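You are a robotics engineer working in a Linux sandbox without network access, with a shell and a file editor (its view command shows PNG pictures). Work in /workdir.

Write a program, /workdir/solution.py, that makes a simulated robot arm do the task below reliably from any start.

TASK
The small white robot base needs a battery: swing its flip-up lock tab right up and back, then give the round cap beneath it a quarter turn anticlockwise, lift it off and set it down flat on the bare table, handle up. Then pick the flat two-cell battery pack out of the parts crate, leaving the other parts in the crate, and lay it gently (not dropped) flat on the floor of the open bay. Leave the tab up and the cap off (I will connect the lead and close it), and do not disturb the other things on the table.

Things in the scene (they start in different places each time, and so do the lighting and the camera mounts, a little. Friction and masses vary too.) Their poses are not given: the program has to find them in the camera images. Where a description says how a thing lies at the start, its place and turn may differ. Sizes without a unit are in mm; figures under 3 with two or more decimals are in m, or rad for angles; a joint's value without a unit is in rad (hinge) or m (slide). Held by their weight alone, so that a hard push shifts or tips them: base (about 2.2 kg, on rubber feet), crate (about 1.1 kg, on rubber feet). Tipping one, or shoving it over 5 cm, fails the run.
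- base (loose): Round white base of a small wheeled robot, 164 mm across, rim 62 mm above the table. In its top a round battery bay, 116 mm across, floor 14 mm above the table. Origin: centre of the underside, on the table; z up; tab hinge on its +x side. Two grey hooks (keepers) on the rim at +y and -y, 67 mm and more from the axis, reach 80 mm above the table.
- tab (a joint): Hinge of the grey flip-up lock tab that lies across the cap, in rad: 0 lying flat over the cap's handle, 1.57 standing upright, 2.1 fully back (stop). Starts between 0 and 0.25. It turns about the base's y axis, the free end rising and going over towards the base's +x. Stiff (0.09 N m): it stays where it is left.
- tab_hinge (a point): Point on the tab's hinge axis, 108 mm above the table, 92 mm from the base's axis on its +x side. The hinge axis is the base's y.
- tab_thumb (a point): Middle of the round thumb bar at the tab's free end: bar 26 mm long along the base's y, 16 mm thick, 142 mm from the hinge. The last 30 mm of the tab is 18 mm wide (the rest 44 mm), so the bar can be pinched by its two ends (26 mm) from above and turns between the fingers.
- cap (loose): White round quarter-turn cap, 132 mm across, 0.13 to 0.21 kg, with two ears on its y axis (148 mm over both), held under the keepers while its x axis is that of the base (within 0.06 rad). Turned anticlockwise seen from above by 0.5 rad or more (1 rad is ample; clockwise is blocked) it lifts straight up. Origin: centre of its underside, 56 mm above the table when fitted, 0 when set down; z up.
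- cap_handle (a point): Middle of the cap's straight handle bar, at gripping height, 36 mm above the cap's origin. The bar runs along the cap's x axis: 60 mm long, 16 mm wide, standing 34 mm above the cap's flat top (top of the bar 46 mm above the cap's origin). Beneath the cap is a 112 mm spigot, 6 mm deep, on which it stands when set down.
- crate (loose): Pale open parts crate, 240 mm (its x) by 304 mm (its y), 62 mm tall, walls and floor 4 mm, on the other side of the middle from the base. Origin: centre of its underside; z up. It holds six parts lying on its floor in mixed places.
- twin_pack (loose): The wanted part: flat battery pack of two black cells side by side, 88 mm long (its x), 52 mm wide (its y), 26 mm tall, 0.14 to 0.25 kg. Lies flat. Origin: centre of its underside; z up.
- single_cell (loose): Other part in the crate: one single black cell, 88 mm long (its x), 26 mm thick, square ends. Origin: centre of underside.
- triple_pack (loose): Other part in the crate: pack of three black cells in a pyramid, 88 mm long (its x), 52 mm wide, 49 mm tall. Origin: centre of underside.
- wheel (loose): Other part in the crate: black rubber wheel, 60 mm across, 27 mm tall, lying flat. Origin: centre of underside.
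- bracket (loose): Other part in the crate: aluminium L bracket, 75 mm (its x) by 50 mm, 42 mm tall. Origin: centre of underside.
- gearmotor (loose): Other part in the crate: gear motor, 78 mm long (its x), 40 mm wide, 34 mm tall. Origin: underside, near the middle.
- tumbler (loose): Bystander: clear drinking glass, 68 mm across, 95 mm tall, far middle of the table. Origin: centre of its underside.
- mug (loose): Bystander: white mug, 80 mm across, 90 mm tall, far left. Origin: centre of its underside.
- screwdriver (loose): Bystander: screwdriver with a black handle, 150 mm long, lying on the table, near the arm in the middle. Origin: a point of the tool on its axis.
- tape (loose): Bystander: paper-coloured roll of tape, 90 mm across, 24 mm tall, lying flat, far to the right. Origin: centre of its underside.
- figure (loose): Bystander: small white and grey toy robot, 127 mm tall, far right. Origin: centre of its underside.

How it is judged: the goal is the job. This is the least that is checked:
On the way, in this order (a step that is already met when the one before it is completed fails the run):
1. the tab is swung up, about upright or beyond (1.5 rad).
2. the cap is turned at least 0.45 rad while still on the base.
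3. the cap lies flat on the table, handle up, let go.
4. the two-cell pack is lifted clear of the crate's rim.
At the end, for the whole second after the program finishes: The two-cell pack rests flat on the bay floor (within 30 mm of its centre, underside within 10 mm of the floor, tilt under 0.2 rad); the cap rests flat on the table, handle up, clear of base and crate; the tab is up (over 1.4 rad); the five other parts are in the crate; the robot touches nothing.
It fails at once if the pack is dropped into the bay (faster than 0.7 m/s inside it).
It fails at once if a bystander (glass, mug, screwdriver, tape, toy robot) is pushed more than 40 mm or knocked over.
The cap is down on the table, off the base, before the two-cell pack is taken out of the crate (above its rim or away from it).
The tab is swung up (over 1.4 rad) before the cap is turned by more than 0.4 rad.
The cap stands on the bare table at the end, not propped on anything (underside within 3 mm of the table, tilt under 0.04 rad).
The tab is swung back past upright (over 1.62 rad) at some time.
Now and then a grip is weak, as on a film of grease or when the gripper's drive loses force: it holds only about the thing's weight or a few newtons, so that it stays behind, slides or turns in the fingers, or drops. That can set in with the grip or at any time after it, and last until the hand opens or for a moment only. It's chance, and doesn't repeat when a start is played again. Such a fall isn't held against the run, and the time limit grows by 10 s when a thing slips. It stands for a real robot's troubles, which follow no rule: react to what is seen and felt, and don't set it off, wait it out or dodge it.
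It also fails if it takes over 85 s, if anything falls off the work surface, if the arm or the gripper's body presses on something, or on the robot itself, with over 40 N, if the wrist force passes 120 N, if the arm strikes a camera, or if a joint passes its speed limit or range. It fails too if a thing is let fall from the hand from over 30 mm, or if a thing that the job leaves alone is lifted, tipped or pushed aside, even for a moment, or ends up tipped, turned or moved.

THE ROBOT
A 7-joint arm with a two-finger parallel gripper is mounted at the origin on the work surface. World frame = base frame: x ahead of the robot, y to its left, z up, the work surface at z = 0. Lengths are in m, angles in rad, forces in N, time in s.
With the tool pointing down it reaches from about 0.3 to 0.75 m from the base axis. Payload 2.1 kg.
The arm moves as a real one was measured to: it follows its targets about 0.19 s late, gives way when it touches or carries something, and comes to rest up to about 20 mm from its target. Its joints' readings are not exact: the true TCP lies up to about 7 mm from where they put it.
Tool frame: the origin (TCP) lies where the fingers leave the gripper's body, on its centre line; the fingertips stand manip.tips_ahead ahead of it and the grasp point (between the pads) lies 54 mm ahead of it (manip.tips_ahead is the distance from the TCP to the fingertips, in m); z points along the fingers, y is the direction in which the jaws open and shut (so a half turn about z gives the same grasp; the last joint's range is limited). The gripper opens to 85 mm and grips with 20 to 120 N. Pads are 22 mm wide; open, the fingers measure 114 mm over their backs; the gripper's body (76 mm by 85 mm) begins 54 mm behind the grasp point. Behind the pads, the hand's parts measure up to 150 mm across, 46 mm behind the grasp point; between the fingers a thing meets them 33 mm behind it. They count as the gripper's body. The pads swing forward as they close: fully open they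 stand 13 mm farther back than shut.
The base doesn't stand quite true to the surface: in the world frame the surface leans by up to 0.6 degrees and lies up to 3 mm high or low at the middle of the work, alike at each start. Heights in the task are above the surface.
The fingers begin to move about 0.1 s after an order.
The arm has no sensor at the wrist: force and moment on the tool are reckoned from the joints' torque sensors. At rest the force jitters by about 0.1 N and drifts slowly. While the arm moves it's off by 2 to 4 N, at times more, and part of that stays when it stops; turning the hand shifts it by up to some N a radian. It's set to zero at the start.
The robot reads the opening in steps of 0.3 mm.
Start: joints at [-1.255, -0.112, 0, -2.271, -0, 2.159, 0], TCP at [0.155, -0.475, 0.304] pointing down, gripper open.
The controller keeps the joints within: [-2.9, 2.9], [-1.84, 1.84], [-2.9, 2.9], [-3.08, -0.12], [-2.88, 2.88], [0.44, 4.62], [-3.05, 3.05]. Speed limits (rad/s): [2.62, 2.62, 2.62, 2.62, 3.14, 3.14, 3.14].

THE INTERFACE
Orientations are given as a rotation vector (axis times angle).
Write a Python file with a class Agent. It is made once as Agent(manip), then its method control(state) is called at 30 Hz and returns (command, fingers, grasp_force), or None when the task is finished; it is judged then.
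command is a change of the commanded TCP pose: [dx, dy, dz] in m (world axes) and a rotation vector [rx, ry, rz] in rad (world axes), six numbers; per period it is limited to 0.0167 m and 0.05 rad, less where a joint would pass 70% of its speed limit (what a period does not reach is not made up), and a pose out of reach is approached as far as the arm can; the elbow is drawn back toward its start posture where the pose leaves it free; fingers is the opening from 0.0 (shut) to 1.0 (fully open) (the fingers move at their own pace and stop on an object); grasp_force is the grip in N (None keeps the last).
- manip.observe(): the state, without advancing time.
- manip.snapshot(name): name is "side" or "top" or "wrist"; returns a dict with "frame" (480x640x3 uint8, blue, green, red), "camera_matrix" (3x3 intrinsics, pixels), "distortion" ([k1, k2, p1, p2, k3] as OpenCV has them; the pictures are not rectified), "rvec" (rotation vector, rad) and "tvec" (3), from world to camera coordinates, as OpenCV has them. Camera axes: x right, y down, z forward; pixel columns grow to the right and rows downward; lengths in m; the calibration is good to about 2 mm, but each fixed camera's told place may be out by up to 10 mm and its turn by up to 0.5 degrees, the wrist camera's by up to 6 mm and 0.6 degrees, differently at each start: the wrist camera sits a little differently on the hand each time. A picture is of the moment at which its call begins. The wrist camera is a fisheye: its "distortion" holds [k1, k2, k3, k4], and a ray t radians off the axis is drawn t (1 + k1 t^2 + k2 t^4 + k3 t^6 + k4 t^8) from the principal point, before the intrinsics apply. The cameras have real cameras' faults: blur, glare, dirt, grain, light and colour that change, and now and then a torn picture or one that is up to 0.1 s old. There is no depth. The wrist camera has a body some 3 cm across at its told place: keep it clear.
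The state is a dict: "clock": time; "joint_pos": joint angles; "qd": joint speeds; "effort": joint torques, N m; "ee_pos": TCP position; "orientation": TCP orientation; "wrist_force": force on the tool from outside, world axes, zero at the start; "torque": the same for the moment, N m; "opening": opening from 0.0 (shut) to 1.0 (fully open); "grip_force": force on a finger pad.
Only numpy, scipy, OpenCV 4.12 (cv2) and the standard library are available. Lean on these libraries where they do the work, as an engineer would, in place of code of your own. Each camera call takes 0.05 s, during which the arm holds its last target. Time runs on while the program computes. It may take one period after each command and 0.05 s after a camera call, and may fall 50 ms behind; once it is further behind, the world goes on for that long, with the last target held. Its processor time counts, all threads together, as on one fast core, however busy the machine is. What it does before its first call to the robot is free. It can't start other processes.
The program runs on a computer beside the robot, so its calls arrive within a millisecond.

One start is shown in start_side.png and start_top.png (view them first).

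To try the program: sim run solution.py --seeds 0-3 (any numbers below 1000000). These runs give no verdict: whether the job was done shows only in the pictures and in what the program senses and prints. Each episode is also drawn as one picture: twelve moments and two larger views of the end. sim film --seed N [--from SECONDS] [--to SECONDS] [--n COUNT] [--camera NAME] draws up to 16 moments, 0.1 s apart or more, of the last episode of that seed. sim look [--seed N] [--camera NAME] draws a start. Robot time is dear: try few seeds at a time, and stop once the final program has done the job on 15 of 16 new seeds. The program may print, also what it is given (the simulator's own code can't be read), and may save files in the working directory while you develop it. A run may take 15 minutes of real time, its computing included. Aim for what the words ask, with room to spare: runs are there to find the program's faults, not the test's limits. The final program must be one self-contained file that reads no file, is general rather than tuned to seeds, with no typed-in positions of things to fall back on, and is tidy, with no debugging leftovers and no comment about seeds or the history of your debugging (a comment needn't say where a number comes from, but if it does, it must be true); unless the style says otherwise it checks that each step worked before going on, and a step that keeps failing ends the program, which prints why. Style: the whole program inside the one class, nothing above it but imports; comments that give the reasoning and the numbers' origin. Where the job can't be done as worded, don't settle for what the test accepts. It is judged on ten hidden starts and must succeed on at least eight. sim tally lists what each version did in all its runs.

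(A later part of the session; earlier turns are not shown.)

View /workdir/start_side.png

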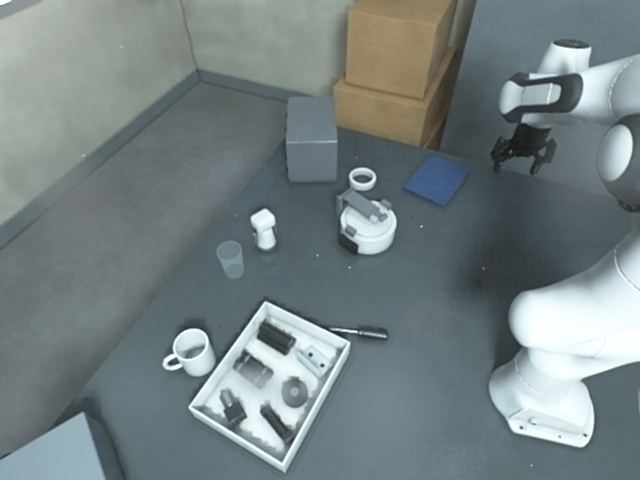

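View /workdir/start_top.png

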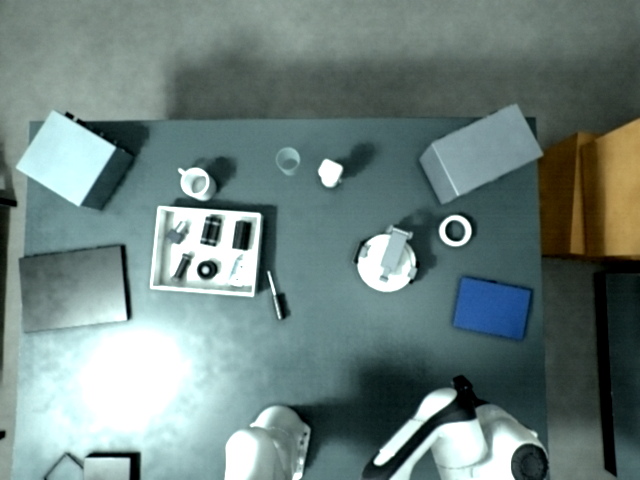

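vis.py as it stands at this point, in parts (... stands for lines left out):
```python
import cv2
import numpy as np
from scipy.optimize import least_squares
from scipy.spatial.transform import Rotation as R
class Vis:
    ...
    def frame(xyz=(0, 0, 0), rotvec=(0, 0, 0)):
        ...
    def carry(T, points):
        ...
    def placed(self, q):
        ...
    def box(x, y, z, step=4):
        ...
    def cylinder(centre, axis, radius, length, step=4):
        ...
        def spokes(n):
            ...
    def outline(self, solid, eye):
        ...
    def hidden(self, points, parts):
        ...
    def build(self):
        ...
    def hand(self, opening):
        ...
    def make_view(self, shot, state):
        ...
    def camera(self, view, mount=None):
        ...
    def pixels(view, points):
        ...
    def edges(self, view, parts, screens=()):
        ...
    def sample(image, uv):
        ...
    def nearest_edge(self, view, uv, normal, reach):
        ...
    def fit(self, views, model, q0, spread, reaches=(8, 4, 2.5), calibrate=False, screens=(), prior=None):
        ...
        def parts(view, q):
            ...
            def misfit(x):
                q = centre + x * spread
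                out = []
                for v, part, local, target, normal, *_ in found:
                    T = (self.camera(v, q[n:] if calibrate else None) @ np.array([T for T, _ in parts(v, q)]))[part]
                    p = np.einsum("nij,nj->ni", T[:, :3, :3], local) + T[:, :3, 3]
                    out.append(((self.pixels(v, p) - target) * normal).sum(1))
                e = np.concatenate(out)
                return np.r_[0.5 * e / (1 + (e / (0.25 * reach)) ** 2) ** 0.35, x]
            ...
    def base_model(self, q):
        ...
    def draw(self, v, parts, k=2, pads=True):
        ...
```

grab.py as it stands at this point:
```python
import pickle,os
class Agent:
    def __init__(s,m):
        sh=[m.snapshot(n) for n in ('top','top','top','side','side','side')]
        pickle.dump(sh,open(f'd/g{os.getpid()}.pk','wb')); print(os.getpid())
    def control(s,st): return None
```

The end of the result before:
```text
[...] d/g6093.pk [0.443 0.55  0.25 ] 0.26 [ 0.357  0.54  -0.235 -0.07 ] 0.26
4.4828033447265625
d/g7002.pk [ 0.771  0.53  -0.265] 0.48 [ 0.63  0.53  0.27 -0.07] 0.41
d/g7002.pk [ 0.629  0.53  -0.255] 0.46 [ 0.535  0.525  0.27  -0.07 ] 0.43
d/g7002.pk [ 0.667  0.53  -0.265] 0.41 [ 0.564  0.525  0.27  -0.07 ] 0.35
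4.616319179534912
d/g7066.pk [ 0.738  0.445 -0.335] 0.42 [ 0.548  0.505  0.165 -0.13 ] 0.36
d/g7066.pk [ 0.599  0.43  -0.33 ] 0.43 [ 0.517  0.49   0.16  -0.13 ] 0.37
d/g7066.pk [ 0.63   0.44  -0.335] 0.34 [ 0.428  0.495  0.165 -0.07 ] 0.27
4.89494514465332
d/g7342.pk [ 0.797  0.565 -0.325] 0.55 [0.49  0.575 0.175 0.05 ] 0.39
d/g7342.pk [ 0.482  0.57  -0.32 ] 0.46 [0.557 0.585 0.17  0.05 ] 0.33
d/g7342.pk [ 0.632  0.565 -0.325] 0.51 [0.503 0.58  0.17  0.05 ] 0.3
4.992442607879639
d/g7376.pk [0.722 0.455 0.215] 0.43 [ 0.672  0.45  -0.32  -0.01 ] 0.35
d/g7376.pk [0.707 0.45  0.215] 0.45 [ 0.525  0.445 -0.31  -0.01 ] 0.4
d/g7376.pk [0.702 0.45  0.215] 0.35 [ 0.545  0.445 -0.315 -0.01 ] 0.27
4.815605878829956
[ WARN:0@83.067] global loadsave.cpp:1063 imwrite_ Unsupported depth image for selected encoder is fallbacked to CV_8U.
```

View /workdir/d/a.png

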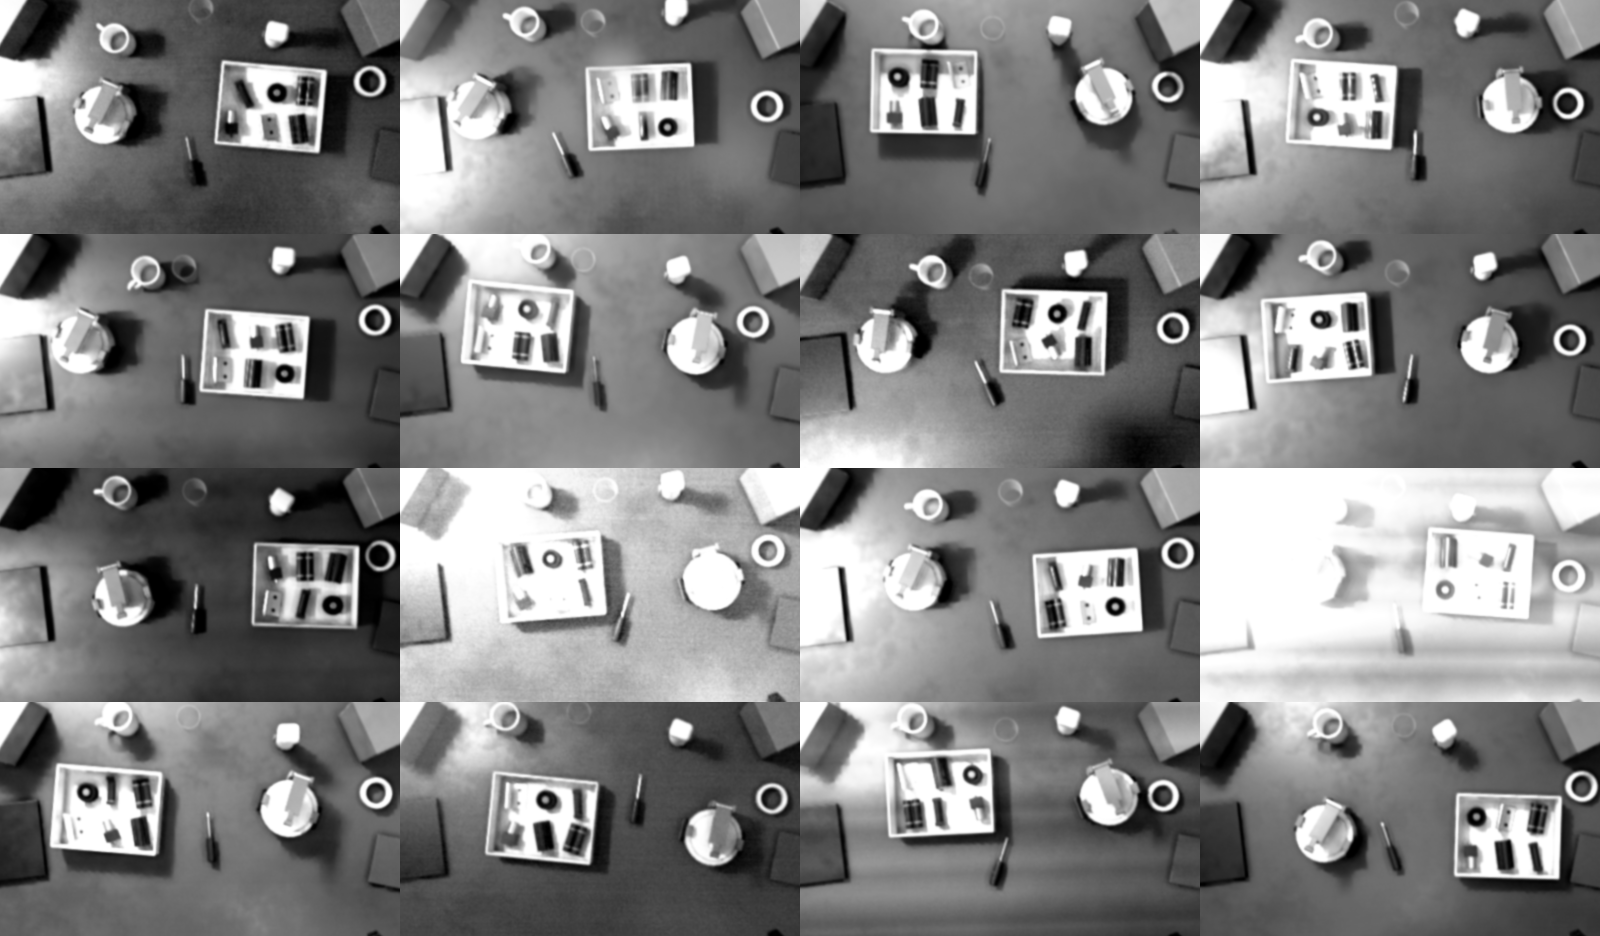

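```bash
cd /workdir; cat > solution.py <<'E'
import cv2
import numpy as np
from scipy.optimize import least_squares
from scipy.spatial.transform import Rotation


class Agent:
    """Opens the robot base (tab, then cap) and lays the two-cell pack in its bay.

    The fixed cameras give rough places. Exact ones come from fitting box-and-cylinder models to
    the edges in wrist pictures. These are taken close to the work, so that the error of the joint
    readings is nearly the same for looking as for grasping, and cancels.

    A pose is [x, y, z, tilt about x, tilt about y, yaw] with z up; the hand's pose is that of the
    TCP, upright meaning fingers down. Models are written in mm, all else is in m, rad and N.
    The job is a generator that yields once per control period.
    """

    RATE = 30
    LAG = 6                 # periods by which the arm follows its target (0.19 s)
    STROKE = 0.085
    TRIES = 4
    TABLE = ((0.20, 0.85), (-0.60, 0.60))   # the part of the table that is searched
    HINGE = (0.092, 0, 0.108)
    TAB_LENGTH = 0.142
    TAB_BACK = 2.06         # just short of the stop at 2.1
    CAP_SEAT = 0.056
    BAY_FLOOR = 0.014
    # Spreads for the fit of a thing standing on the table, which may lean and lie high or low.
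    STANDING = [0.02, 0.02, 0.006, 0.012, 0.012, 0.2]
    FALLEN = [0.02, 0.02, 0.02, 0.3, 0.3, 0.3]

    def __init__(self, manip):
        cv2.setNumThreads(1)
        self.manip = manip
        self.build_models()
        self.mount = np.zeros(6)    # the wrist camera's error, in its own axes
        self.state = manip.observe()
        self.sent = self.frame(self.state["ee_pos"], self.state["orientation"])
        self.goal = self.pose_of(self.hand_frame(), 0)
        self.trail = [self.goal] * (self.LAG + 1)
        self.trim = np.zeros(6)
        self.trimming = True
        self.force = np.zeros(3)
        self.gap, self.grip = self.STROKE, 30
        self.job = self.run()

    # ---------------------------------------------------------------- the job

    def run(self):
        self.survey()
        yield from self.locate_base()
        yield from self.open_tab()
        yield from self.remove_cap()
        yield from self.fit_pack()
        self.say("done: tab up, cap on the table, pack in the bay")

    def say(self, text):
        print(f"{self.manip.observe()['clock']:5.1f} s  {text}")

    def survey(self):
        """Find the crate, the base and a bare place for the cap with the fixed cameras."""
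        # Either camera may be blinded by glare, so both vote.
        views = [self.picture("top"), self.picture("side")]
        _, x, y, yaw = self.match(views, 0.062, self.TABLE, 0.008, 0.195, np.arange(-1.6, 1.6, 0.1),
                                  lambda x, y: (abs(x) < 120) & (abs(y) < 152))[0]
        self.crate = np.array([x, y, 0, 0, 0, yaw])
        other_side = (self.TABLE[0], sorted((0, -0.6 * np.sign(y))))
        _, x, y, _ = self.match(views, 0.06, other_side, 0.006, 0.085, [0], self.base_sketch)[0]
        self.base = np.array([x, y, 0, 0, 0, 0])
        self.spot = self.bare_spot(views)

    def bare_spot(self, views):
        """The place near the base with the fewest edges under and around the cap."""
        cell = 0.006
        area = ((0.16, 0.76), (-0.56, 0.56))
        busy = 0
        for view in views:
            flat = np.log(cv2.GaussianBlur(self.flatten(view, 0.005, area, cell), (0, 0), 1) + 20)
            # Grain and shading change the brightness by under 4 % a cell; outlines by more.
            busy = busy + (np.hypot(*np.gradient(flat)) - 0.04).clip(0, 0.1)
        # 100 mm: the cap's 74 mm over the ears, plus the fixed cameras' error.
        disc = cv2.getStructuringElement(cv2.MORPH_ELLIPSE, (2 * round(0.1 / cell) + 1,) * 2)
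        busy = cv2.filter2D(busy, -1, disc.astype(np.float32))
        x, y = np.meshgrid(np.arange(*area[0], cell), np.arange(*area[1], cell))
        away = np.hypot(x - self.base[0], y - self.base[1])
        in_crate = self.carry(np.linalg.inv(self.placed(self.crate)), np.dstack([x, y, 0 * x]))
        allowed = ((away > 0.195) & (np.hypot(x, y) > 0.34) & (x > 0.24) & (x < self.base[0] - 0.08)
                   & (np.abs(in_crate[..., :2]) > (0.23, 0.26)).any(2))
        cost = np.where(allowed, busy + 30 * away + 10 * abs(y - 0.8 * self.base[1]), np.inf)
        if not allowed.any():
            raise RuntimeError("there is no room for the cap")
        return np.array([x.flat[cost.argmin()], y.flat[cost.argmin()]])

    def locate_base(self):
        """Fit the base, and the wrist camera's mount with it, from views at two turns of the hand."""
        for attempt in range(self.TRIES):
            first = yield from self.look_at(self.base[:3] + (0, 0, 0.07), -1.3 + 0.4 * attempt, 0.29)
            area = [(c - 0.05, c + 0.05) for c in self.base[:2]]
            _, x, y, _ = self.match([first], 0.062, area, 0.002, 0.085, [0], self.base_sketch)[0]
            # The outline is round: the tab and the fittings tell the turn.
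            guesses = [[x, y, 0, 0, 0, yaw, 0.12] for yaw in np.arange(-np.pi, np.pi, 0.09)]
            guess = self.likeliest([first], lambda q: self.closed_base(q)[1:3], guesses, 4)
            spread = self.STANDING + [0.15]
            q, _ = self.fit([first], self.closed_base, guess, spread, (16, 10, 6))
            second = yield from self.look_at(q[:3] + (0, 0, 0.07), self.reachable(q, q[5]), 0.24)
            self.mount[:] = 0
            q, score = self.fit([first, second], self.closed_base, q, spread, (18, 12, 8, 5, 3, 2.5), True)
            self.say(f"base at {q.round(3)}, fit {score:.2f}")
            if score > 0.45 and -0.08 < q[6] < 0.35:
                self.base, self.tab_angle, self.views = q[:6], q[6], [first, second]
                return
        raise RuntimeError("cannot make out the base")

    def thumb_pose(self, angle, yaw):
        """The hand's pose for pinching the thumb bar with the tab at this angle."""
        bar = np.add(self.HINGE, self.TAB_LENGTH * np.array([-np.cos(angle), 0, np.sin(angle)]))
        # Upright, the hand could not always reach the end of the swing, so it leans as it goes.
        T = self.placed(self.base) @ self.frame(bar, (0, -0.22 * angle, 0))
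        # The bar sits 14 mm behind the fingertips, which so stay clear of the tab's wide part.
        return self.pose_of(T @ self.frame((0, 0, self.tips(0.026) - 0.014)), yaw)

    def open_tab(self):
        for _ in range(self.TRIES):
            yaw = self.reachable(self.base, self.base[5])
            self.gap = 0.052
            yield from self.glide(self.raised(self.thumb_pose(self.tab_angle, yaw), 0.045))
            yield from self.settle()
            if self.views:
                # A third, close view of the untouched base completes the camera's calibration.
                q, _ = self.fit(self.views + [self.picture()], self.closed_base,
                                np.r_[self.base, self.tab_angle], self.STANDING + [0.1], (5, 3, 2.5), True)
                self.base, self.tab_angle, self.views = q[:6], q[6], []
            if (yield from self.grasp(self.thumb_pose(self.tab_angle, yaw), 0.026, 25)):
                yield from self.swing_tab(yaw)
            yield from self.release(0.052, 0.05)
            yield from self.check_tab(yaw)
            if self.tab_angle > 1.9:
                return
        raise RuntimeError("the tab will not go back")

    def swing_tab(self, yaw):
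        # The arm's give takes up what is wrong in the arc; trimming would fight the hinge.
        self.trimming = False
        start = self.tab_angle
        for u in self.ease(1.7 * (self.TAB_BACK - start)):
            self.tab_angle = start + u * (self.TAB_BACK - start)
            self.goal = self.thumb_pose(self.tab_angle, yaw)
            yield
            if not self.holds(0.026) or np.linalg.norm(self.force) > 22:
                self.say("the swing was interrupted")
                return
        yield from self.wait(0.4)

    def check_tab(self, yaw):
        """Measure the tab's angle, and the base again, which the swing may have shifted."""
        T = self.placed(self.base)
        # From this height the fingertips clear the tab at any angle.
        self.gap = self.STROKE
        yield from self.glide(np.r_[self.goal[:2], max(self.goal[2], 0.34), self.goal[3:]])
        view = yield from self.look_from(self.pose_of(T @ self.frame((0.07, 0, 0.345)), yaw))
        guesses = [np.r_[self.base, angle] for angle in np.arange(0, 2.15, 0.04)]
        guess = self.likeliest([view], lambda q: self.closed_base(q)[2:3], guesses, 3)
        q, score = self.fit([view], self.closed_base, guess, self.STANDING + [0.1], (10, 6, 3))
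        self.base, self.tab_angle = q[:6], q[6]
        self.say(f"tab at {q[6]:.2f} rad, fit {score:.2f}")

    def remove_cap(self):
        cap = self.pose_of(self.placed(self.base) @ self.frame((0, 0, self.CAP_SEAT)), self.base[5])
        for _ in range(self.TRIES + 1):
            cap = yield from self.find_cap(cap)
            on_base = self.in_base(cap)
            if np.hypot(*on_base[:2]) > 0.175 and self.tilt(cap) < 0.04 and abs(on_base[2]) < 0.008:
                self.cap = cap
                return
            cap = yield from self.move_cap(cap)
        raise RuntimeError("cannot get the cap onto the table")

    def find_cap(self, near):
        """Measure the cap where it should be; failing that, search for it around there."""
        self.gap = self.STROKE
        seated = np.hypot(*self.in_base(near)[:2]) < 0.01
        yaw = self.reachable(near, self.base[5]) if seated else self.goal[5]
        view = yield from self.look_at(near[:3] + (0, 0, 0.02), yaw, 0.21)
        if seated:
            def model(q):
                return self.closed_base(np.r_[q[:6], self.tab_angle], q[6])
            guesses = [np.r_[self.base, turn] for turn in np.arange(-0.1, 3, 0.07)]
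            guess = self.likeliest([view], lambda q: model(q)[3:], guesses, 3)
            q, score = self.fit([view], model, guess, self.STANDING + [0.1], (8, 4, 2.5))
            T, solids = model(q)[3]
            cap, score = self.fit([view], self.free(solids), self.pose_of(T, q[5]), self.STANDING, (2.5,),
                                  screens=model(q)[:3])
            if score > 0.35:
                self.base = q[:6]
                self.say(f"cap on the base, turned {q[6]:.2f} rad, fit {score:.2f}")
                return self.pose_of(T, q[5] + q[6])
        else:
            cap, score = self.fit([view], self.free(self.cap_solids), near, self.FALLEN, (12, 8, 4, 2.5))
            if score > 0.5:
                self.say(f"cap at {cap.round(3)}, fit {score:.2f}")
                return cap
        return (yield from self.search("cap", near))

    def move_cap(self, cap):
        """Take the cap, unlock it if need be and set it down. Returns where it was left."""
        on_base = self.in_base(cap)
        seated = np.hypot(*on_base[:2]) < 0.006 and on_base[2] < self.CAP_SEAT + 0.005
        turn = np.pi / 2 - (on_base[5] + 0.3) % np.pi + 0.3 if seated else 0
        # The fingertips stop 9 mm above the cap's flat top.
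        hold = 0.021 + self.tips(0.016)
        pose = self.raised(np.r_[cap[:5], self.reachable(cap, cap[5], turn)], hold)
        self.gap = 0.048
        yield from self.glide(self.raised(pose, 0.035))
        yield from self.settle(0.002)
        held = yield from self.grasp(pose, 0.016, 60)
        if held and seated:
            self.trimming = False
            yield from self.glide(pose + (0, 0, 0, 0, 0, turn), spin=0.8, stop=lambda: not self.holds(0.016))
            yield from self.wait(0.35)
            # Shut on its 16 mm, the jaws are square to the handle: the cap has turned with them.
            turned = self.pose_of(self.hand_frame(), self.goal[5])[5] - pose[5]
            held = self.holds(0.016) and turned > turn - 0.3
            self.say(f"turned the cap by {turned:.2f} rad")
        if held:
            # Its underside passes 15 mm over the keepers.
            over = max(0.095, cap[2] + 0.03) + hold
            held = yield from self.transport([np.r_[pose[:2], over, self.base[3:5], self.goal[5]],
                                              np.r_[self.spot, over, 0, 0, self.goal[5]],
                                              np.r_[self.spot, 0.03 + hold, 0, 0, self.goal[5]]], 0.016)
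        if held:
            yield from self.set_down(np.r_[self.spot, self.base[2] + hold, 0, 0, self.goal[5]], 0.016)
        left = self.raised(self.pose_of(self.hand_frame(), self.goal[5]), -hold)
        over_base = np.hypot(*self.in_base(left)[:2]) < 0.1
        left[2] = self.base[2] + self.CAP_SEAT * over_base
        yield from self.release(0.048, 0.05)
        return left

    def fit_pack(self):
        pack = yield from self.search("pack", self.crate)
        for _ in range(self.TRIES):
            pack = yield from self.move_pack(pack)
            pack = yield from self.find_pack(pack)
            x, y, z = self.in_base(pack)[:3]
            if np.hypot(x, y) < 0.025 and abs(z - self.BAY_FLOOR) < 0.007 and self.tilt(pack) < 0.12:
                return
        raise RuntimeError("cannot get the pack into the bay")

    def find_pack(self, near):
        """Measure the pack where it should be; failing that, search for it around there."""
        self.gap = self.STROKE
        view = yield from self.look_at(near[:3] + (0, 0, 0.02), self.goal[5], 0.21)
        pack, score = self.fit([view], self.free(self.pack_solids), near, self.FALLEN, (12, 8, 4, 2.5))
        if score > 0.45 and self.banded(view, self.placed(pack)):
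            self.say(f"pack at {pack.round(3)}, fit {score:.2f}")
            return pack
        return (yield from self.search("pack", near))

    def move_pack(self, pack):
        """Take the pack and lay it in the bay. Returns where it was left."""
        # The fingertips stop 7 mm above its underside, 6 mm below the widest part of the cells.
        hold = 0.007 + self.tips(0.052)
        pack = np.r_[pack[:5], self.reachable(pack, pack[5])]
        self.gap = 0.062
        yield from self.glide(self.raised(pack, hold + 0.07))
        yield from self.settle(0.002)
        pack, score = self.fit([self.last_view, self.picture()], self.free(self.pack_solids), pack,
                               self.FALLEN, (6, 3, 2.5))
        pose = self.raised(pack, hold)
        self.say(f"taking the pack at {pack.round(3)}, fit {score:.2f}")
        held = yield from self.grasp(pose, 0.052, 50)
        if held:
            # Turned 45 degrees or more to the base, the knuckles pass beside the keepers.
            options = self.base[5] + np.pi / 4 * np.array([-3, -1, 1, 3])
            yaw = options[np.abs(options - pose[5]).argmin()]
            over = max(0.105, pack[2] + 0.03) + hold
            bay = np.r_[self.base[:2], over, self.base[3:5], yaw]
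            route = [np.r_[pose[:2], over, 0, 0, pose[5]], bay]
            if np.hypot(*(pose - bay)[:2]) > 0.2:
                # Come in on the side away from the hinge posts and the raised tab.
                side = np.sign(self.in_base(pose)[1])
                entry = self.carry(self.placed(self.base), (-0.04, 0.13 * side, 0))
                route.insert(1, np.r_[entry[:2], bay[2:]])
            held = yield from self.transport(route, 0.052)
        if held:
            yield from self.lay_pack(hold)
        left = self.raised(self.pose_of(self.hand_frame(), self.goal[5]), -hold)
        left[2] = self.base[2] + self.BAY_FLOOR * (np.hypot(*self.in_base(left)[:2]) < 0.06)
        yield from self.release(0.060, 0.09)
        return left

    def lay_pack(self, hold):
        """The pack's corners clear the bay by only 7 mm, so both are measured in one picture."""
        yield from self.settle(0.002)
        view, hand = self.picture(), self.hand_frame()
        def model(q):
            return [(hand @ self.placed(q), self.pack_solids)]
        guesses = [[0, 0, -hold, 0, pitch, 0] for pitch in np.arange(-0.6, 0.61, 0.1)]
        guess = self.likeliest([view], model, guesses, 3)
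        in_hand, score = self.fit([view], model, guess, [0.01, 0.001, 0.005, 0.02, 0.1, 0.01], (10, 5, 2.5))
        self.base, base_score = self.fit([view], self.open_base, self.base, self.STANDING, (12, 8, 4, 2.5),
                                         screens=model(in_hand))
        self.say(f"pack in the hand at {in_hand.round(3)}, fit {score:.2f}; bay fit {base_score:.2f}")
        floor = self.placed(np.r_[self.base[:5], self.goal[5]]) @ self.frame((0, 0, self.BAY_FLOOR))
        pose = self.pose_of(floor @ np.linalg.inv(self.placed(in_hand)), self.goal[5])
        yield from self.glide(np.r_[pose[:2], pose[2] + 0.07, pose[3:]])
        yield from self.settle()
        yield from self.set_down(pose, 0.052)

    def search(self, name, near):
        """Look for the cap or the pack anywhere around a place, lying flat or not."""
        solids, sketch, radius, top = {"cap": (self.cap_solids, self.cap_sketch, 0.07, 0.012),
                                       "pack": (self.pack_solids, self.pack_sketch, 0.055, 0.024)}[name]
        self.gap = self.STROKE
        for shift in ((0, 0), (0.05, 0.06), (0.05, -0.06), (-0.08, 0)):
            centre = np.r_[near[:2] + shift, 0.03]
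            yield from self.glide(np.r_[self.goal[:2], max(self.goal[2], 0.24), self.goal[3:]])
            view = yield from self.look_at(centre + (0.02, 0, 0), 0, 0.35)
            area = [(c - 0.17, c + 0.17) for c in centre[:2]]
            found = []
            for _, x, y, yaw in self.match([view], top, area, 0.002, radius, np.arange(-1.6, 1.55, 0.13), sketch, 3):
                q, score = self.fit([view], self.free(solids), [x, y, 0.002, 0, 0, yaw], self.STANDING, (8, 4, 2.5))
                if name == "cap" or self.banded(view, self.placed(q)):
                    found.append((score, tuple(q)))
            if found and max(found)[0] > 0.4:
                score, q = max(found)
                self.say(f"found the {name} at {np.round(q, 3)}, fit {score:.2f}")
                return np.array(q)
        raise RuntimeError(f"cannot find the {name}")

    # ---------------------------------------------------------------- moving

    def control(self, state):
        self.state = state
        self.force += 0.4 * (state["wrist_force"] - self.force)
        try:
            next(self.job)
        except StopIteration:
            return None
        except RuntimeError as reason:
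            self.say(f"stopped: {reason}")
            return None
        self.trail = self.trail[1:] + [self.goal]
        # The arm comes to rest short of its target; that error is integrated away, but not
        # during quick moves, where the lag would swamp it.
        moved = self.trail[-1] - self.trail[0]
        if self.trimming and np.linalg.norm(moved[:3]) < 0.02 and np.linalg.norm(moved[3:]) < 0.05:
            self.trim += 2.5 / self.RATE * self.offset(self.placed(self.trail[0]), self.hand_frame())
        target = self.placed(self.goal) @ self.frame(rotvec=(np.pi, 0, 0))
        command = self.offset(self.nudged(target, self.trim), self.sent)
        command /= max(1, np.linalg.norm(command[:3]) / 0.016, np.linalg.norm(command[3:]) / 0.049)
        self.sent = self.nudged(self.sent, command)
        return command, self.gap / self.STROKE, self.grip

    def ease(self, seconds):
        n = int(max(seconds, 0.25) * self.RATE) + 1
        u = np.arange(1, n + 1) / n
        return u * u * (3 - 2 * u)

    def wait(self, seconds):
        for _ in range(round(seconds * self.RATE)):
            yield

    def glide(self, goal, speed=0.28, spin=0.9, stop=lambda: False):
        """Move in a straight line at this mean speed. False if stop() cut it short."""
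        start, way = self.goal, goal - self.goal
        if np.abs(way).max() < 1e-6:
            return True
        for u in self.ease(max(np.linalg.norm(way[:3]) / speed, np.linalg.norm(way[3:]) / spin)):
            self.goal = start + u * way
            yield
            if stop():
                return False
        return True

    def settle(self, within=0.001, stop=lambda: False):
        """Wait until the hand is at rest on its goal, for 2 s at most."""
        calm = 0
        for _ in range(2 * self.RATE):
            yield
            if stop():
                return False
            error = self.offset(self.placed(self.goal), self.hand_frame())
            there = np.linalg.norm(error[:3]) < within and np.linalg.norm(error[3:]) < 10 * within
            calm = calm + 1 if there and np.abs(self.state["qd"]).max() < 0.025 else 0
            # Three periods, because a picture may be 0.1 s old.
            if calm == 3:
                break
        return True

    def reachable(self, place, yaw, turn=0):
        """Of the two equal grasps, the yaw that keeps the last joint nearer the middle of its range."""
        middle = np.arctan2(place[1], place[0]) / 2 - turn / 2
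        return middle + (yaw - middle + np.pi / 2) % np.pi - np.pi / 2

    def holds(self, width):
        return abs(self.state["opening"] * self.STROKE - width) < 0.003

    def pushed(self, limit):
        """A test for the force on the hand having changed by this much from now."""
        before = self.force.copy()
        return lambda: np.linalg.norm(self.force - before) > limit

    def grasp(self, pose, width, grip):
        """Go in, shut the fingers, and tell whether they stopped on a thing of this width."""
        blocked = self.pushed(9)
        if not ((yield from self.glide(pose, 0.06, stop=blocked)) and (yield from self.settle(stop=blocked))):
            self.say("the hand met something on the way in")
            return False
        self.trimming = False
        self.gap, self.grip = 0, grip
        yield from self.wait(0.2)
        yield from self.fingers_at_rest()
        if not self.holds(width):
            self.say(f"the fingers shut to {self.state['opening'] * 85:.1f} mm, not {width * 1000:.0f}")
        return self.holds(width)

    def fingers_at_rest(self):
        for _ in range(12):
            before = self.state["opening"]
            yield from self.wait(0.1)
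            if abs(self.state["opening"] - before) < 0.005:
                return

    def release(self, gap, rise):
        """Open the fingers where the hand really is, and back away along them."""
        self.trimming = False
        if np.linalg.norm(self.offset(self.placed(self.goal), self.hand_frame())[:3]) > 0.008:
            self.goal = self.pose_of(self.hand_frame(), self.goal[5])
        self.gap = gap
        yield from self.wait(0.2)
        yield from self.fingers_at_rest()
        self.trimming = True
        yield from self.glide(self.raised(self.goal, rise), 0.12)

    def transport(self, route, width):
        """Lift a thing and carry it along the route. False if it is lost or stuck."""
        stuck = self.pushed(18)
        for i, pose in enumerate(route):
            if not (yield from self.glide(pose, 0.2 if i else 0.1, stop=lambda: stuck() or not self.holds(width))):
                self.say("the load is stuck" if stuck() else "the load slipped")
                return False
            if i == 0:
                # Let the arm catch up, or it would cut the corner.
                yield from self.wait(0.15)
        self.trimming = True
        return True

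    def set_down(self, pose, width):
        """Lower a thing until it is felt to stand."""
        touched = self.pushed(7)
        def stop():
            return touched() or not self.holds(width)
        if (yield from self.glide(self.raised(pose, 0.008), 0.06, stop=stop)):
            yield from self.settle(0.0015, stop)
            before = self.force[2]
            self.trimming = False
            yield from self.glide(self.raised(pose, -0.016), 0.018,
                                  stop=lambda: self.force[2] - before > 5 or not self.holds(width))
        error = self.offset(self.hand_frame(), self.placed(pose))
        self.say(f"set down {(error[:3] * 1000).round(1)} mm from the plan")

    # ---------------------------------------------------------------- geometry

    @staticmethod
    def frame(xyz=(0, 0, 0), rotvec=(0, 0, 0)):
        T = np.eye(4)
        T[:3, :3] = cv2.Rodrigues(np.array(rotvec, float))[0]
        T[:3, 3] = np.ravel(xyz)
        return T

    @staticmethod
    def carry(T, points):
        return np.asarray(points) @ T[:3, :3].T + T[:3, 3]

    @staticmethod
    def offset(A, B):
        """The shift and the turn, in world axes, that take frame B to frame A."""
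        return np.r_[A[:3, 3] - B[:3, 3], Rotation.from_matrix(A[:3, :3] @ B[:3, :3].T).as_rotvec()]

    def nudged(self, T, offset):
        out = self.frame(rotvec=offset[3:]) @ T
        out[:3, 3] = T[:3, 3] + offset[:3]
        return out

    def placed(self, pose):
        return self.frame(pose[:3], (pose[3], pose[4], 0)) @ self.frame(rotvec=(0, 0, pose[5]))

    def pose_of(self, T, near_yaw):
        """The pose of a frame, its yaw taken by half turns as near as possible to the one given."""
        axis = np.array([-T[1, 2], T[0, 2], 0])
        lean = np.arctan2(np.linalg.norm(axis), T[2, 2])
        tilt = axis / np.sinc(lean / np.pi)
        level = self.frame(rotvec=-tilt) @ T
        yaw = np.arctan2(level[1, 0], level[0, 0])
        return np.r_[T[:3, 3], tilt[:2], near_yaw + (yaw - near_yaw + np.pi / 2) % np.pi - np.pi / 2]

    def raised(self, pose, height):
        return np.r_[self.carry(self.placed(pose), (0, 0, height)), pose[3:]]

    def in_base(self, pose):
        return self.pose_of(np.linalg.inv(self.placed(self.base)) @ self.placed(pose), 0)

    @staticmethod
    def tilt(pose):
        return np.hypot(pose[3], pose[4])

    def hand_frame(self):
        return self.frame(self.state["ee_pos"], self.state["orientation"]) @ self.frame(rotvec=(np.pi, 0, 0))

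    def tips(self, gap):
        """TCP to fingertips: the pads swing on an arc, 13 mm back when fully open."""
        return self.manip.tips_ahead - 0.0572 + np.sqrt(0.0575 ** 2 - (gap / 2 - 0.0055) ** 2)

    # ---------------------------------------------------------------- models

    def build_models(self):
        """Sizes from the task; those it leaves out (posts, ribs, bands) were measured in pictures."""
        box, cylinder = self.box, self.cylinder
        self.body = [cylinder((0, 0, 34), 2, 82, 56)]
        self.bay = [cylinder((0, 0, 62), 2, 58, 0)]
        self.fittings, self.pack_solids = [], []
        self.tab = [box((-112, -4), (-22, 22), (-2, 2)), box((-136, -104), (-9, 9), (-2, 2.2)),
                    cylinder((-142, 0, 0), 1, 8, 26, 2), cylinder((0, 0, 0), 1, 4, 48)]
        self.cap_solids = [cylinder((0, 0, 9), 2, 66, 6), box((-30, 30), (-8, 8), (12, 46), 2)]
        for s in (1, -1):
            self.fittings += [box((-13, 13), (s * 68, s * 85), (75, 80)),       # keeper
                              box((84, 100), (s * 25, s * 33), (60, 114))]      # hinge post
            self.pack_solids += [cylinder((0, s * 13, 13), 0, 13, 88, 3),       # cell and its bands
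                                 cylinder((27, s * 13, 13), 0, 13.3, 5.5, 3),
                                 cylinder((-27, s * 13, 13), 0, 13.3, 5.5, 3)]

    def closed_base(self, q, cap_turn=0):
        """A model is a list of (frame, solids). q: the base's pose, then the tab's angle."""
        T = self.placed(q)
        return [(T, self.body), (T, self.fittings), (T @ self.frame(self.HINGE, (0, q[6], 0)), self.tab),
                (T @ self.frame((0, 0, self.CAP_SEAT), (0, 0, cap_turn)), self.cap_solids)]

    def open_base(self, q):
        return self.closed_base(np.r_[q, self.tab_angle])[:3] + [(self.placed(q), self.bay)]

    def free(self, solids):
        return lambda q: [(self.placed(q), solids)]

    def hand_solids(self, gap):
        """In the tool frame: the pads, and generous boxes over the rest of the hand."""
        y, z = 500 * gap, 1000 * self.tips(gap)
        pads, rest = [], [self.box((-42, 42), (-48, 48), (-90, 3), 0)]
        for s in (1, -1):
            pads.append(self.box((-11, 11), (s * (y + 1), s * (y + 6.7)), (z - 34, z), 2))
            rest += [self.box((-13, 13), (s * (y - 1), s * (y + 17)), (0, z + 1), 0),
                     self.box((-21, 21), (s * (y - 4), s * (y + 38)), (-30, z - 40), 0),
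                     self.box((-21, 21), (0, s * y), (-30, z - 52), 0)]
        return pads, rest

    @staticmethod
    def box(x, y, z, step=4):
        """A solid: its bounding planes, and points (this far apart) and directions along its edges."""
        lo, hi = np.sort([x, y, z]).T / 1000
        eye = np.eye(3)
        points, along = [], []
        for i in range(3 if step else 0):
            n = max(1, round((hi[i] - lo[i]) * 1000 / step))
            for u in lo[i] + (np.arange(n) + 0.5) / n * (hi[i] - lo[i]):
                points += [np.roll([u, a[i - 2], b[i - 1]], i) for a in (lo, hi) for b in (lo, hi)]
                along += [eye[i]] * 4
        return dict(planes=np.r_[np.c_[eye, -hi], np.c_[-eye, lo]], points=np.array(points), along=np.array(along))

    @staticmethod
    def cylinder(centre, axis, radius, length, step=4):
        centre, r, h = np.array(centre) / 1000, radius / 1000, length / 2000
        w, u, v = np.roll(np.eye(3), -axis, 0)
        def spokes(n):
            a = np.arange(n)[:, None] * 2 * np.pi / n
            return np.cos(a) * u + np.sin(a) * v
        faces, out = np.r_[spokes(20), [w, -w]], spokes(round(2 * np.pi * radius / step))
        reach = np.r_[[r * np.cos(np.pi / 20)] * 20, h, h]
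        n = max(1, round(length / step))
        return dict(planes=np.c_[faces, -faces @ centre - reach],
                    points=centre + np.r_[r * out + h * w, r * out - h * w],
                    along=np.tile(np.cross(w, out), (2, 1)), axis=w, radius=r,
                    spine=centre + h * w * ((2 * np.arange(n)[:, None] + 1) / n - 1))

    # How bright each thing is from above, x and y in mm, for the coarse search.

    @staticmethod
    def base_sketch(x, y):
        return np.hypot(x, y) < 82

    @staticmethod
    def cap_sketch(x, y):
        return np.hypot(x, y) < 66

    @staticmethod
    def pack_sketch(x, y):
        return np.where((abs(x) < 44) & (abs(y) < 26), 1.0 * (abs(abs(x) - 27) < 3), 0.6)

    # ---------------------------------------------------------------- seeing

    def look_from(self, pose):
        yield from self.glide(pose)
        yield from self.settle(0.01)
        return self.picture()

    def look_at(self, point, yaw, distance):
        """A wrist picture of the point from this far above, with the point clear of the fingers."""
        # The camera is 78 mm beside and 70 mm above the TCP; it should see the point 12 degrees ahead.
        ahead = 0.078 - 0.21 * distance
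        return (yield from self.look_from(
            np.r_[point + (ahead * np.cos(yaw), ahead * np.sin(yaw), distance - 0.07), 0, 0, yaw]))

    def picture(self, name="wrist"):
        """The median of three frames, which rids it of a torn one and of some grain."""
        shots = [self.manip.snapshot(name) for _ in range(2)]
        self.state = self.manip.observe()
        shots.append(self.manip.snapshot(name))
        grey = np.median([cv2.cvtColor(s["frame"], cv2.COLOR_BGR2GRAY) for s in shots], 0)
        shot = shots[-1]
        view = dict(grey=cv2.GaussianBlur(grey.astype(np.float32), (0, 0), 0.7), wrist=name == "wrist",
                    K=shot["camera_matrix"], D=np.array(shot["distortion"], float),
                    told=self.frame(shot["tvec"], shot["rvec"]))
        if view["wrist"]:
            view["tool"] = self.frame(self.state["ee_pos"], self.state["orientation"])
            view["pads"], view["hand"] = self.hand_solids(self.state["opening"] * self.STROKE)
            self.last_view = view
        return view

    def camera(self, view, mount=None):
        """World to camera."""
        mount = self.mount if mount is None else mount
        return self.frame(mount[:3], mount[3:]) @ view["told"] if view["wrist"] else view["told"]

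    @staticmethod
    def pixels(view, points):
        """Where points given in the camera's frame are drawn."""
        if view["wrist"]:
            flat = points[:, :2] / points[:, 2:].clip(0.01)
            return cv2.fisheye.distortPoints(flat[None], view["K"], view["D"])[0]
        return cv2.projectPoints(points, np.zeros(3), np.zeros(3), view["K"], view["D"])[0][:, 0]

    @staticmethod
    def sample(image, uv):
        uv = uv.astype(np.float32)
        return cv2.remap(image, uv[..., 0], uv[..., 1], cv2.INTER_LINEAR, borderMode=cv2.BORDER_REPLICATE)

    def flatten(self, view, z, area, cell):
        """The picture redrawn as a map of the level plane at height z."""
        x, y = np.meshgrid(np.arange(*area[0], cell), np.arange(*area[1], cell))
        points = self.carry(self.camera(view), np.c_[x.ravel(), y.ravel(), np.full(x.size, z)])
        return self.sample(view["grey"], self.pixels(view, points).reshape(*x.shape, 2))

    @staticmethod
    def slopes(image):
        return np.dstack(np.gradient(cv2.GaussianBlur(image.astype(np.float32), (0, 0), 1)))

    def match(self, views, z, area, cell, radius, yaws, sketch, count=1):
        """The best places (score, x, y, yaw) for a sketch at height z.

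        Only the direction of the brightness slope is compared, which the lighting does not change.
        """
        n = int(radius / cell) + 3
        wider = [(lo - n * cell, hi + n * cell) for lo, hi in area]
        fields = [self.slopes(self.flatten(view, z, wider, cell)) for view in views]
        field = sum(g / (np.linalg.norm(g, axis=2, keepdims=True) + 4) for g in fields) / len(views)
        y, x = np.mgrid[-n:n + 1, -n:n + 1] * cell * 1000
        scores = []
        for yaw in yaws:
            g = self.slopes(sketch(x * np.cos(yaw) + y * np.sin(yaw), y * np.cos(yaw) - x * np.sin(yaw)))
            scores.append(cv2.matchTemplate(field, g / np.linalg.norm(g, axis=2).sum(), cv2.TM_CCORR))
        best, turn = np.max(scores, 0), np.argmax(scores, 0)
        places = []
        for _ in range(count):
            _, score, _, (i, j) = cv2.minMaxLoc(best)
            places.append((score, area[0][0] + i * cell, area[1][0] + j * cell, yaws[turn[j, i]]))
            cv2.circle(best, (i, j), n // 2, -1, -1)
        return places

    @staticmethod
    def outline(solid, eye):
        """Points and directions on a solid's edges, and on a cylinder's two sides as seen from eye."""
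        points, along = solid["points"], solid["along"]
        if "spine" in solid:
            w, spine = solid["axis"], solid["spine"]
            d = eye - spine[0] - w * ((eye - spine[0]) @ w)
            c = solid["radius"] / np.linalg.norm(d)
            if c < 1:
                side = np.sqrt(1 - c * c) * np.cross(w, d)
                points = np.r_[points, spine + c * (c * d + side), spine + c * (c * d - side)]
                along = np.r_[along, np.tile(w, (2 * len(spine), 1))]
        return points, along

    def hidden(self, points, parts):
        """Which points, in the camera's frame, have a solid between them and the camera."""
        out = np.zeros(len(points), bool)
        for T, solids in parts:
            inverse = np.linalg.inv(T)
            p = self.carry(inverse, points).T
            for solid in solids:
                normals = solid["planes"][:, :3]
                # Shrunk by 0.3 mm, a solid does not hide its own near edges.
                outside = normals @ p + solid["planes"][:, 3:] + 0.0003
                rate = normals @ (inverse[:3, 3:] - p) + 1e-12
                t = -outside / rate
                out |= np.where(rate < 0, t, 0).max(0).clip(0) < np.where(rate > 0, t, 1).min(0).clip(max=1)
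        return out

    def edges(self, view, parts, screens=(), hand=True):
        """A model's visible edge points: their part, place on it, pixel, and normal in the picture."""
        C = self.camera(view)
        screens = [*parts, *screens] + [(view["tool"], view["hand"])] * hand
        rows = []
        for i, (T, solids) in enumerate(parts):
            T = C @ T
            eye = np.linalg.inv(T)[:3, 3]
            p, t = map(np.concatenate, zip(*(self.outline(solid, eye) for solid in solids)))
            rows.append((np.full(len(p), i), p, self.carry(T, p), t @ T[:3, :3].T))
        part, local, p, t = map(np.concatenate, zip(*rows))
        uv = self.pixels(view, p)
        d = self.pixels(view, p + 0.001 * t) - uv
        size = np.linalg.norm(d, axis=1)
        ok = (np.abs(uv - (319.5, 239.5)) < (315, 235)).all(1) & (size > 0.25 * np.median(size))
        ok[ok] = ~self.hidden(p[ok], [(C @ T, solids) for T, solids in screens])
        return part[ok], local[ok], uv[ok], d[ok, ::-1] * (1, -1) / size[ok, None]

    def nearest_edge(self, view, uv, normal, reach):
        """Along each normal: how many pixels off a clear edge lies, and how clear it is (0 to 1)."""
        s = np.arange(-reach - 1.5, reach + 1.6, 0.5)
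        line = uv[:, None] + s[:, None] * normal[:, None]
        side = (normal[:, ::-1] * (1, -1))[:, None]
        profile = sum(self.sample(view["grey"], line + k * side) for k in (-1.5, 0, 1.5)) / 3
        g, s = np.abs(profile[:, 2:] - profile[:, :-2]), s[2:-2]
        a, b, c = g[:, :-2], g[:, 1:-1], g[:, 2:]
        merit = ((b >= a) & (b > c) & (b > 2)) * b / (b + 8) * np.exp(-(s / reach) ** 2)
        i, k = np.arange(len(uv)), merit.argmax(1)
        a, b, c = a[i, k], b[i, k], c[i, k]
        # A parabola through the peak gives the fraction of a pixel.
        shift = s[k] + 0.25 * ((a - c) / np.minimum(a - 2 * b + c, -1e-6)).clip(-1, 1)
        return shift, (merit[i, k] > 0) * b / (b + 4)

    def likeliest(self, views, model, guesses, blur):
        """The guess whose edges run along the picture's edges best, within about blur pixels."""
        scores = np.zeros(len(guesses))
        for view in views:
            gy, gx = np.gradient(view["grey"])
            # Doubling the angle makes both signs of an edge count, and clutter cancel.
            field = np.dstack([gx * gx - gy * gy, 2 * gx * gy]) / (gx * gx + gy * gy + 9)[..., None]
            field = cv2.GaussianBlur(field, (0, 0), blur)
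            for i, guess in enumerate(guesses):
                _, _, uv, normal = self.edges(view, model(guess))
                if len(uv):
                    nx, ny = normal.T
                    along = self.sample(field, uv[None])[0] * np.c_[nx * nx - ny * ny, 2 * nx * ny]
                    scores[i] += along.sum() / (len(uv) + 30)
        return np.array(guesses[scores.argmax()], float)

    def fit(self, views, model, guess, spread, reaches, calibrate=False, screens=()):
        """Pull a model onto the pictures' edges, searching less far (reaches, in pixels) each round.

        Returns its parameters and the share of its edges that were found. With calibrate the
        camera's mount is fitted too, held by the finger pads, whose place on the hand is known.
        """
        n = len(guess)
        q = centre = np.array(guess, float)
        if calibrate:
            q, centre = np.r_[q, self.mount], np.r_[centre, np.zeros(6)]
            spread = np.r_[spread, [0.004] * 3, [0.006] * 3]
        jobs = [(view, model, True) for view in views]
        if calibrate:
            jobs += [(view, lambda q, view=view: [(view["tool"], view["pads"])], False) for view in views]
        for reach in reaches:
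            pairs, hits = [], []
            for view, parts, thing in jobs:
                part, local, uv, normal = self.edges(view, parts(q[:n]), screens, thing)
                if len(uv) > 10:
                    shift, clear = self.nearest_edge(view, uv, normal, reach)
                    pairs.append((view, parts, part, local, uv + shift[:, None] * normal, normal * clear[:, None]))
                    hits += list((np.abs(shift) < 1.5) * clear) * thing
            if not hits:
                return q[:n], 0.0
            def misfit(x):
                q = centre + x * spread
                errors = []
                for view, parts, part, local, target, normal in pairs:
                    C = self.camera(view, q[n:] if calibrate else None)
                    T = np.array([C @ T for T, _ in parts(q[:n])])[part]
                    p = np.einsum("nij,nj->ni", T[:, :3, :3], local) + T[:, :3, 3]
                    errors.append(((self.pixels(view, p) - target) * normal).sum(1))
                e = np.concatenate(errors)
                # Far-off edges are shadows or other things: their pull is faded out.
                return np.r_[0.5 * e / (1 + (4 * e / reach) ** 2) ** 0.35, x]
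            q = centre + spread * least_squares(misfit, (q - centre) / spread, max_nfev=3).x
            if calibrate:
                self.mount = q[n:]
        return q[:n], np.mean(hits)

    def banded(self, view, T):
        """Only the two-cell pack has two light bands around its cells."""
        x, y = np.meshgrid([-35, -27, -19, 19, 27, 35], [-19, -16, -13, -10, 10, 13, 16, 19])
        z = 13 + np.sqrt(13 ** 2 - (abs(y) - 13) ** 2)
        points = self.carry(self.camera(view) @ T, np.c_[x.ravel(), y.ravel(), z.ravel()] / 1000)
        grey = self.sample(view["grey"], self.pixels(view, points).reshape(8, 2, 3, 2).reshape(16, 3, 2))
        return np.mean(grey[:, 1] > 1.15 * grey[:, [0, 2]].max(1)) > 0.6
E
cat > mk.py <<'E'
# builds dev.py = solution + logging (+ optional patch file)
import sys
src=open('solution.py').read().replace('class Agent:','class Core:')
src+='''
import pickle,os,time
class Dev(Core):
    def __init__(s,m):
        s.log=[];s.fits=[];s.tiles=[];s.tag=None
        super().__init__(m)
    def picture(s,name='wrist'):
        v=super().picture(name); v['t']=s.state['clock']; return v
    def fit(s,views,model,guess,spread,reaches,calibrate=False,screens=()):
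        q,sc=super().fit(views,model,guess,spread,reaches,calibrate,screens)
        s.fits.append(dict(views=views,parts=model(q),q=q,guess=np.array(guess),sc=sc,mount=s.mount.copy(),screens=screens,cal=calibrate,t=s.state['clock']))
        return q,sc
    def control(s,st):
        try: out=super().control(st)
        except Exception:
            import traceback; print(traceback.format_exc()); out=None
        s.log.append((st,s.goal.copy(),s.trim.copy(),s.pose_of(s.hand_frame(),s.goal[5]),s.gap))
        if out is None:
            print('id',os.getpid(),'mount',s.mount.round(4),'spot',s.spot.round(3))
            pickle.dump((s.log,s.fits),open(f'd/r{os.getpid()}.pk','wb'))
        return out
'''
src+= open(sys.argv[1]).read() if len(sys.argv)>1 else 'class Agent(Dev): pass\n'
open('dev.py','w').write(src)
E
cat > show.py <<'E'
import sys,pickle,cv2,numpy as np
from solution import Agent
np.set_printoptions(precision=3,suppress=True,linewidth=200)
log,fits=pickle.load(open(f'd/r{sys.argv[1]}.pk','rb'))
A=Agent.__new__(Agent)
def draw(f,k=1):
    A.mount=f['mount'];v=f['views'][-1]
    im=cv2.cvtColor(cv2.resize(cv2.convertScaleAbs(v['grey'],alpha=1.3),None,fx=k,fy=k,interpolation=cv2.INTER_CUBIC),cv2.COLOR_GRAY2BGR)
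    P=list(A.edges(v,f['parts'],f['screens'])[2])+list(A.edges(v,[(v['tool'],v['pads'])],(),False)[2])
    for p in P: im[int((p[1]+.5)*k):int((p[1]+.5)*k)+k,int((p[0]+.5)*k):int((p[0]+.5)*k)+k]=(0,0,255)
    cv2.putText(im,f"{f['i']} t={f['t']:.1f} {f['sc']:.2f}",(5,20),0,.7,(0,255,255),2); return im
for i,f in enumerate(fits): f['i']=i
if len(sys.argv)==2 or sys.argv[2]=='f':
    sel=[fits[int(i)] for i in sys.argv[3:]] or fits
    for f in sel: print(f['i'],round(f['t'],1),f['q']*1,round(f['sc'],2),f['mount']*1000 if f['cal'] else '')
    k=2 if len(sel)<=4 else 1; c=2 if k==2 else 4
    ims=[draw(f,k) for f in sel]; ims+= [ims[0]*0]*(-len(ims)%c)
    cv2.imwrite('d/a.png',np.vstack([np.hstack(ims[i:i+c]) for i in range(0,len(ims),c)]))
else:
    a,b,n=map(float,sys.argv[2:5])
    for st,g,tr,h,gap in log[::int(n)]:
        if a<=st['clock']<=b: print(f"{st['clock']:.2f}",g,((h-g)*1000).round(1),'trim',(tr[:3]*1000).round(1),'F',st['wrist_force'].round(1),st['torque'].round(1),f"{st['opening']*85:.1f} {st['grip_force']:.0f} qd {abs(st['qd']).max():.3f}")
E
python3 mk.py; sim run dev.py --seeds 1
```

```text
seed 1: ran (47.31 s, 0.66 s of it while the program computed)
  peaks (forces smoothed over 0.04 s; joint_speed as a share of its limit): {'wrist_N': 6.3, 'joint_speed': 0.41}
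  printed:
      8.4 s  base at [ 0.565 -0.33   0.004  0.001 -0.001  0.427  0.02 ], fit 0.70
     20.7 s  tab at 1.68 rad, fit 0.69
     26.5 s  the fingers shut to 0.0 mm, not 26
     29.1 s  tab at 1.69 rad, fit 0.67
     34.9 s  the fingers shut to 0.0 mm, not 26
     37.5 s  tab at 1.69 rad, fit 0.65
     43.2 s  the fingers shut to 0.0 mm, not 26
     46.0 s  tab at 1.67 rad, fit 0.68
     46.0 s  stopped: the tab will not go back
    id 8630 mount [-0.0016  0.0021  0.0024 -0.0053 -0.008   0.0108] spot [ 0.406 -0.146]
seed 1 drawn, picture: /workdir/pics/film_20_1.png
1 run
```

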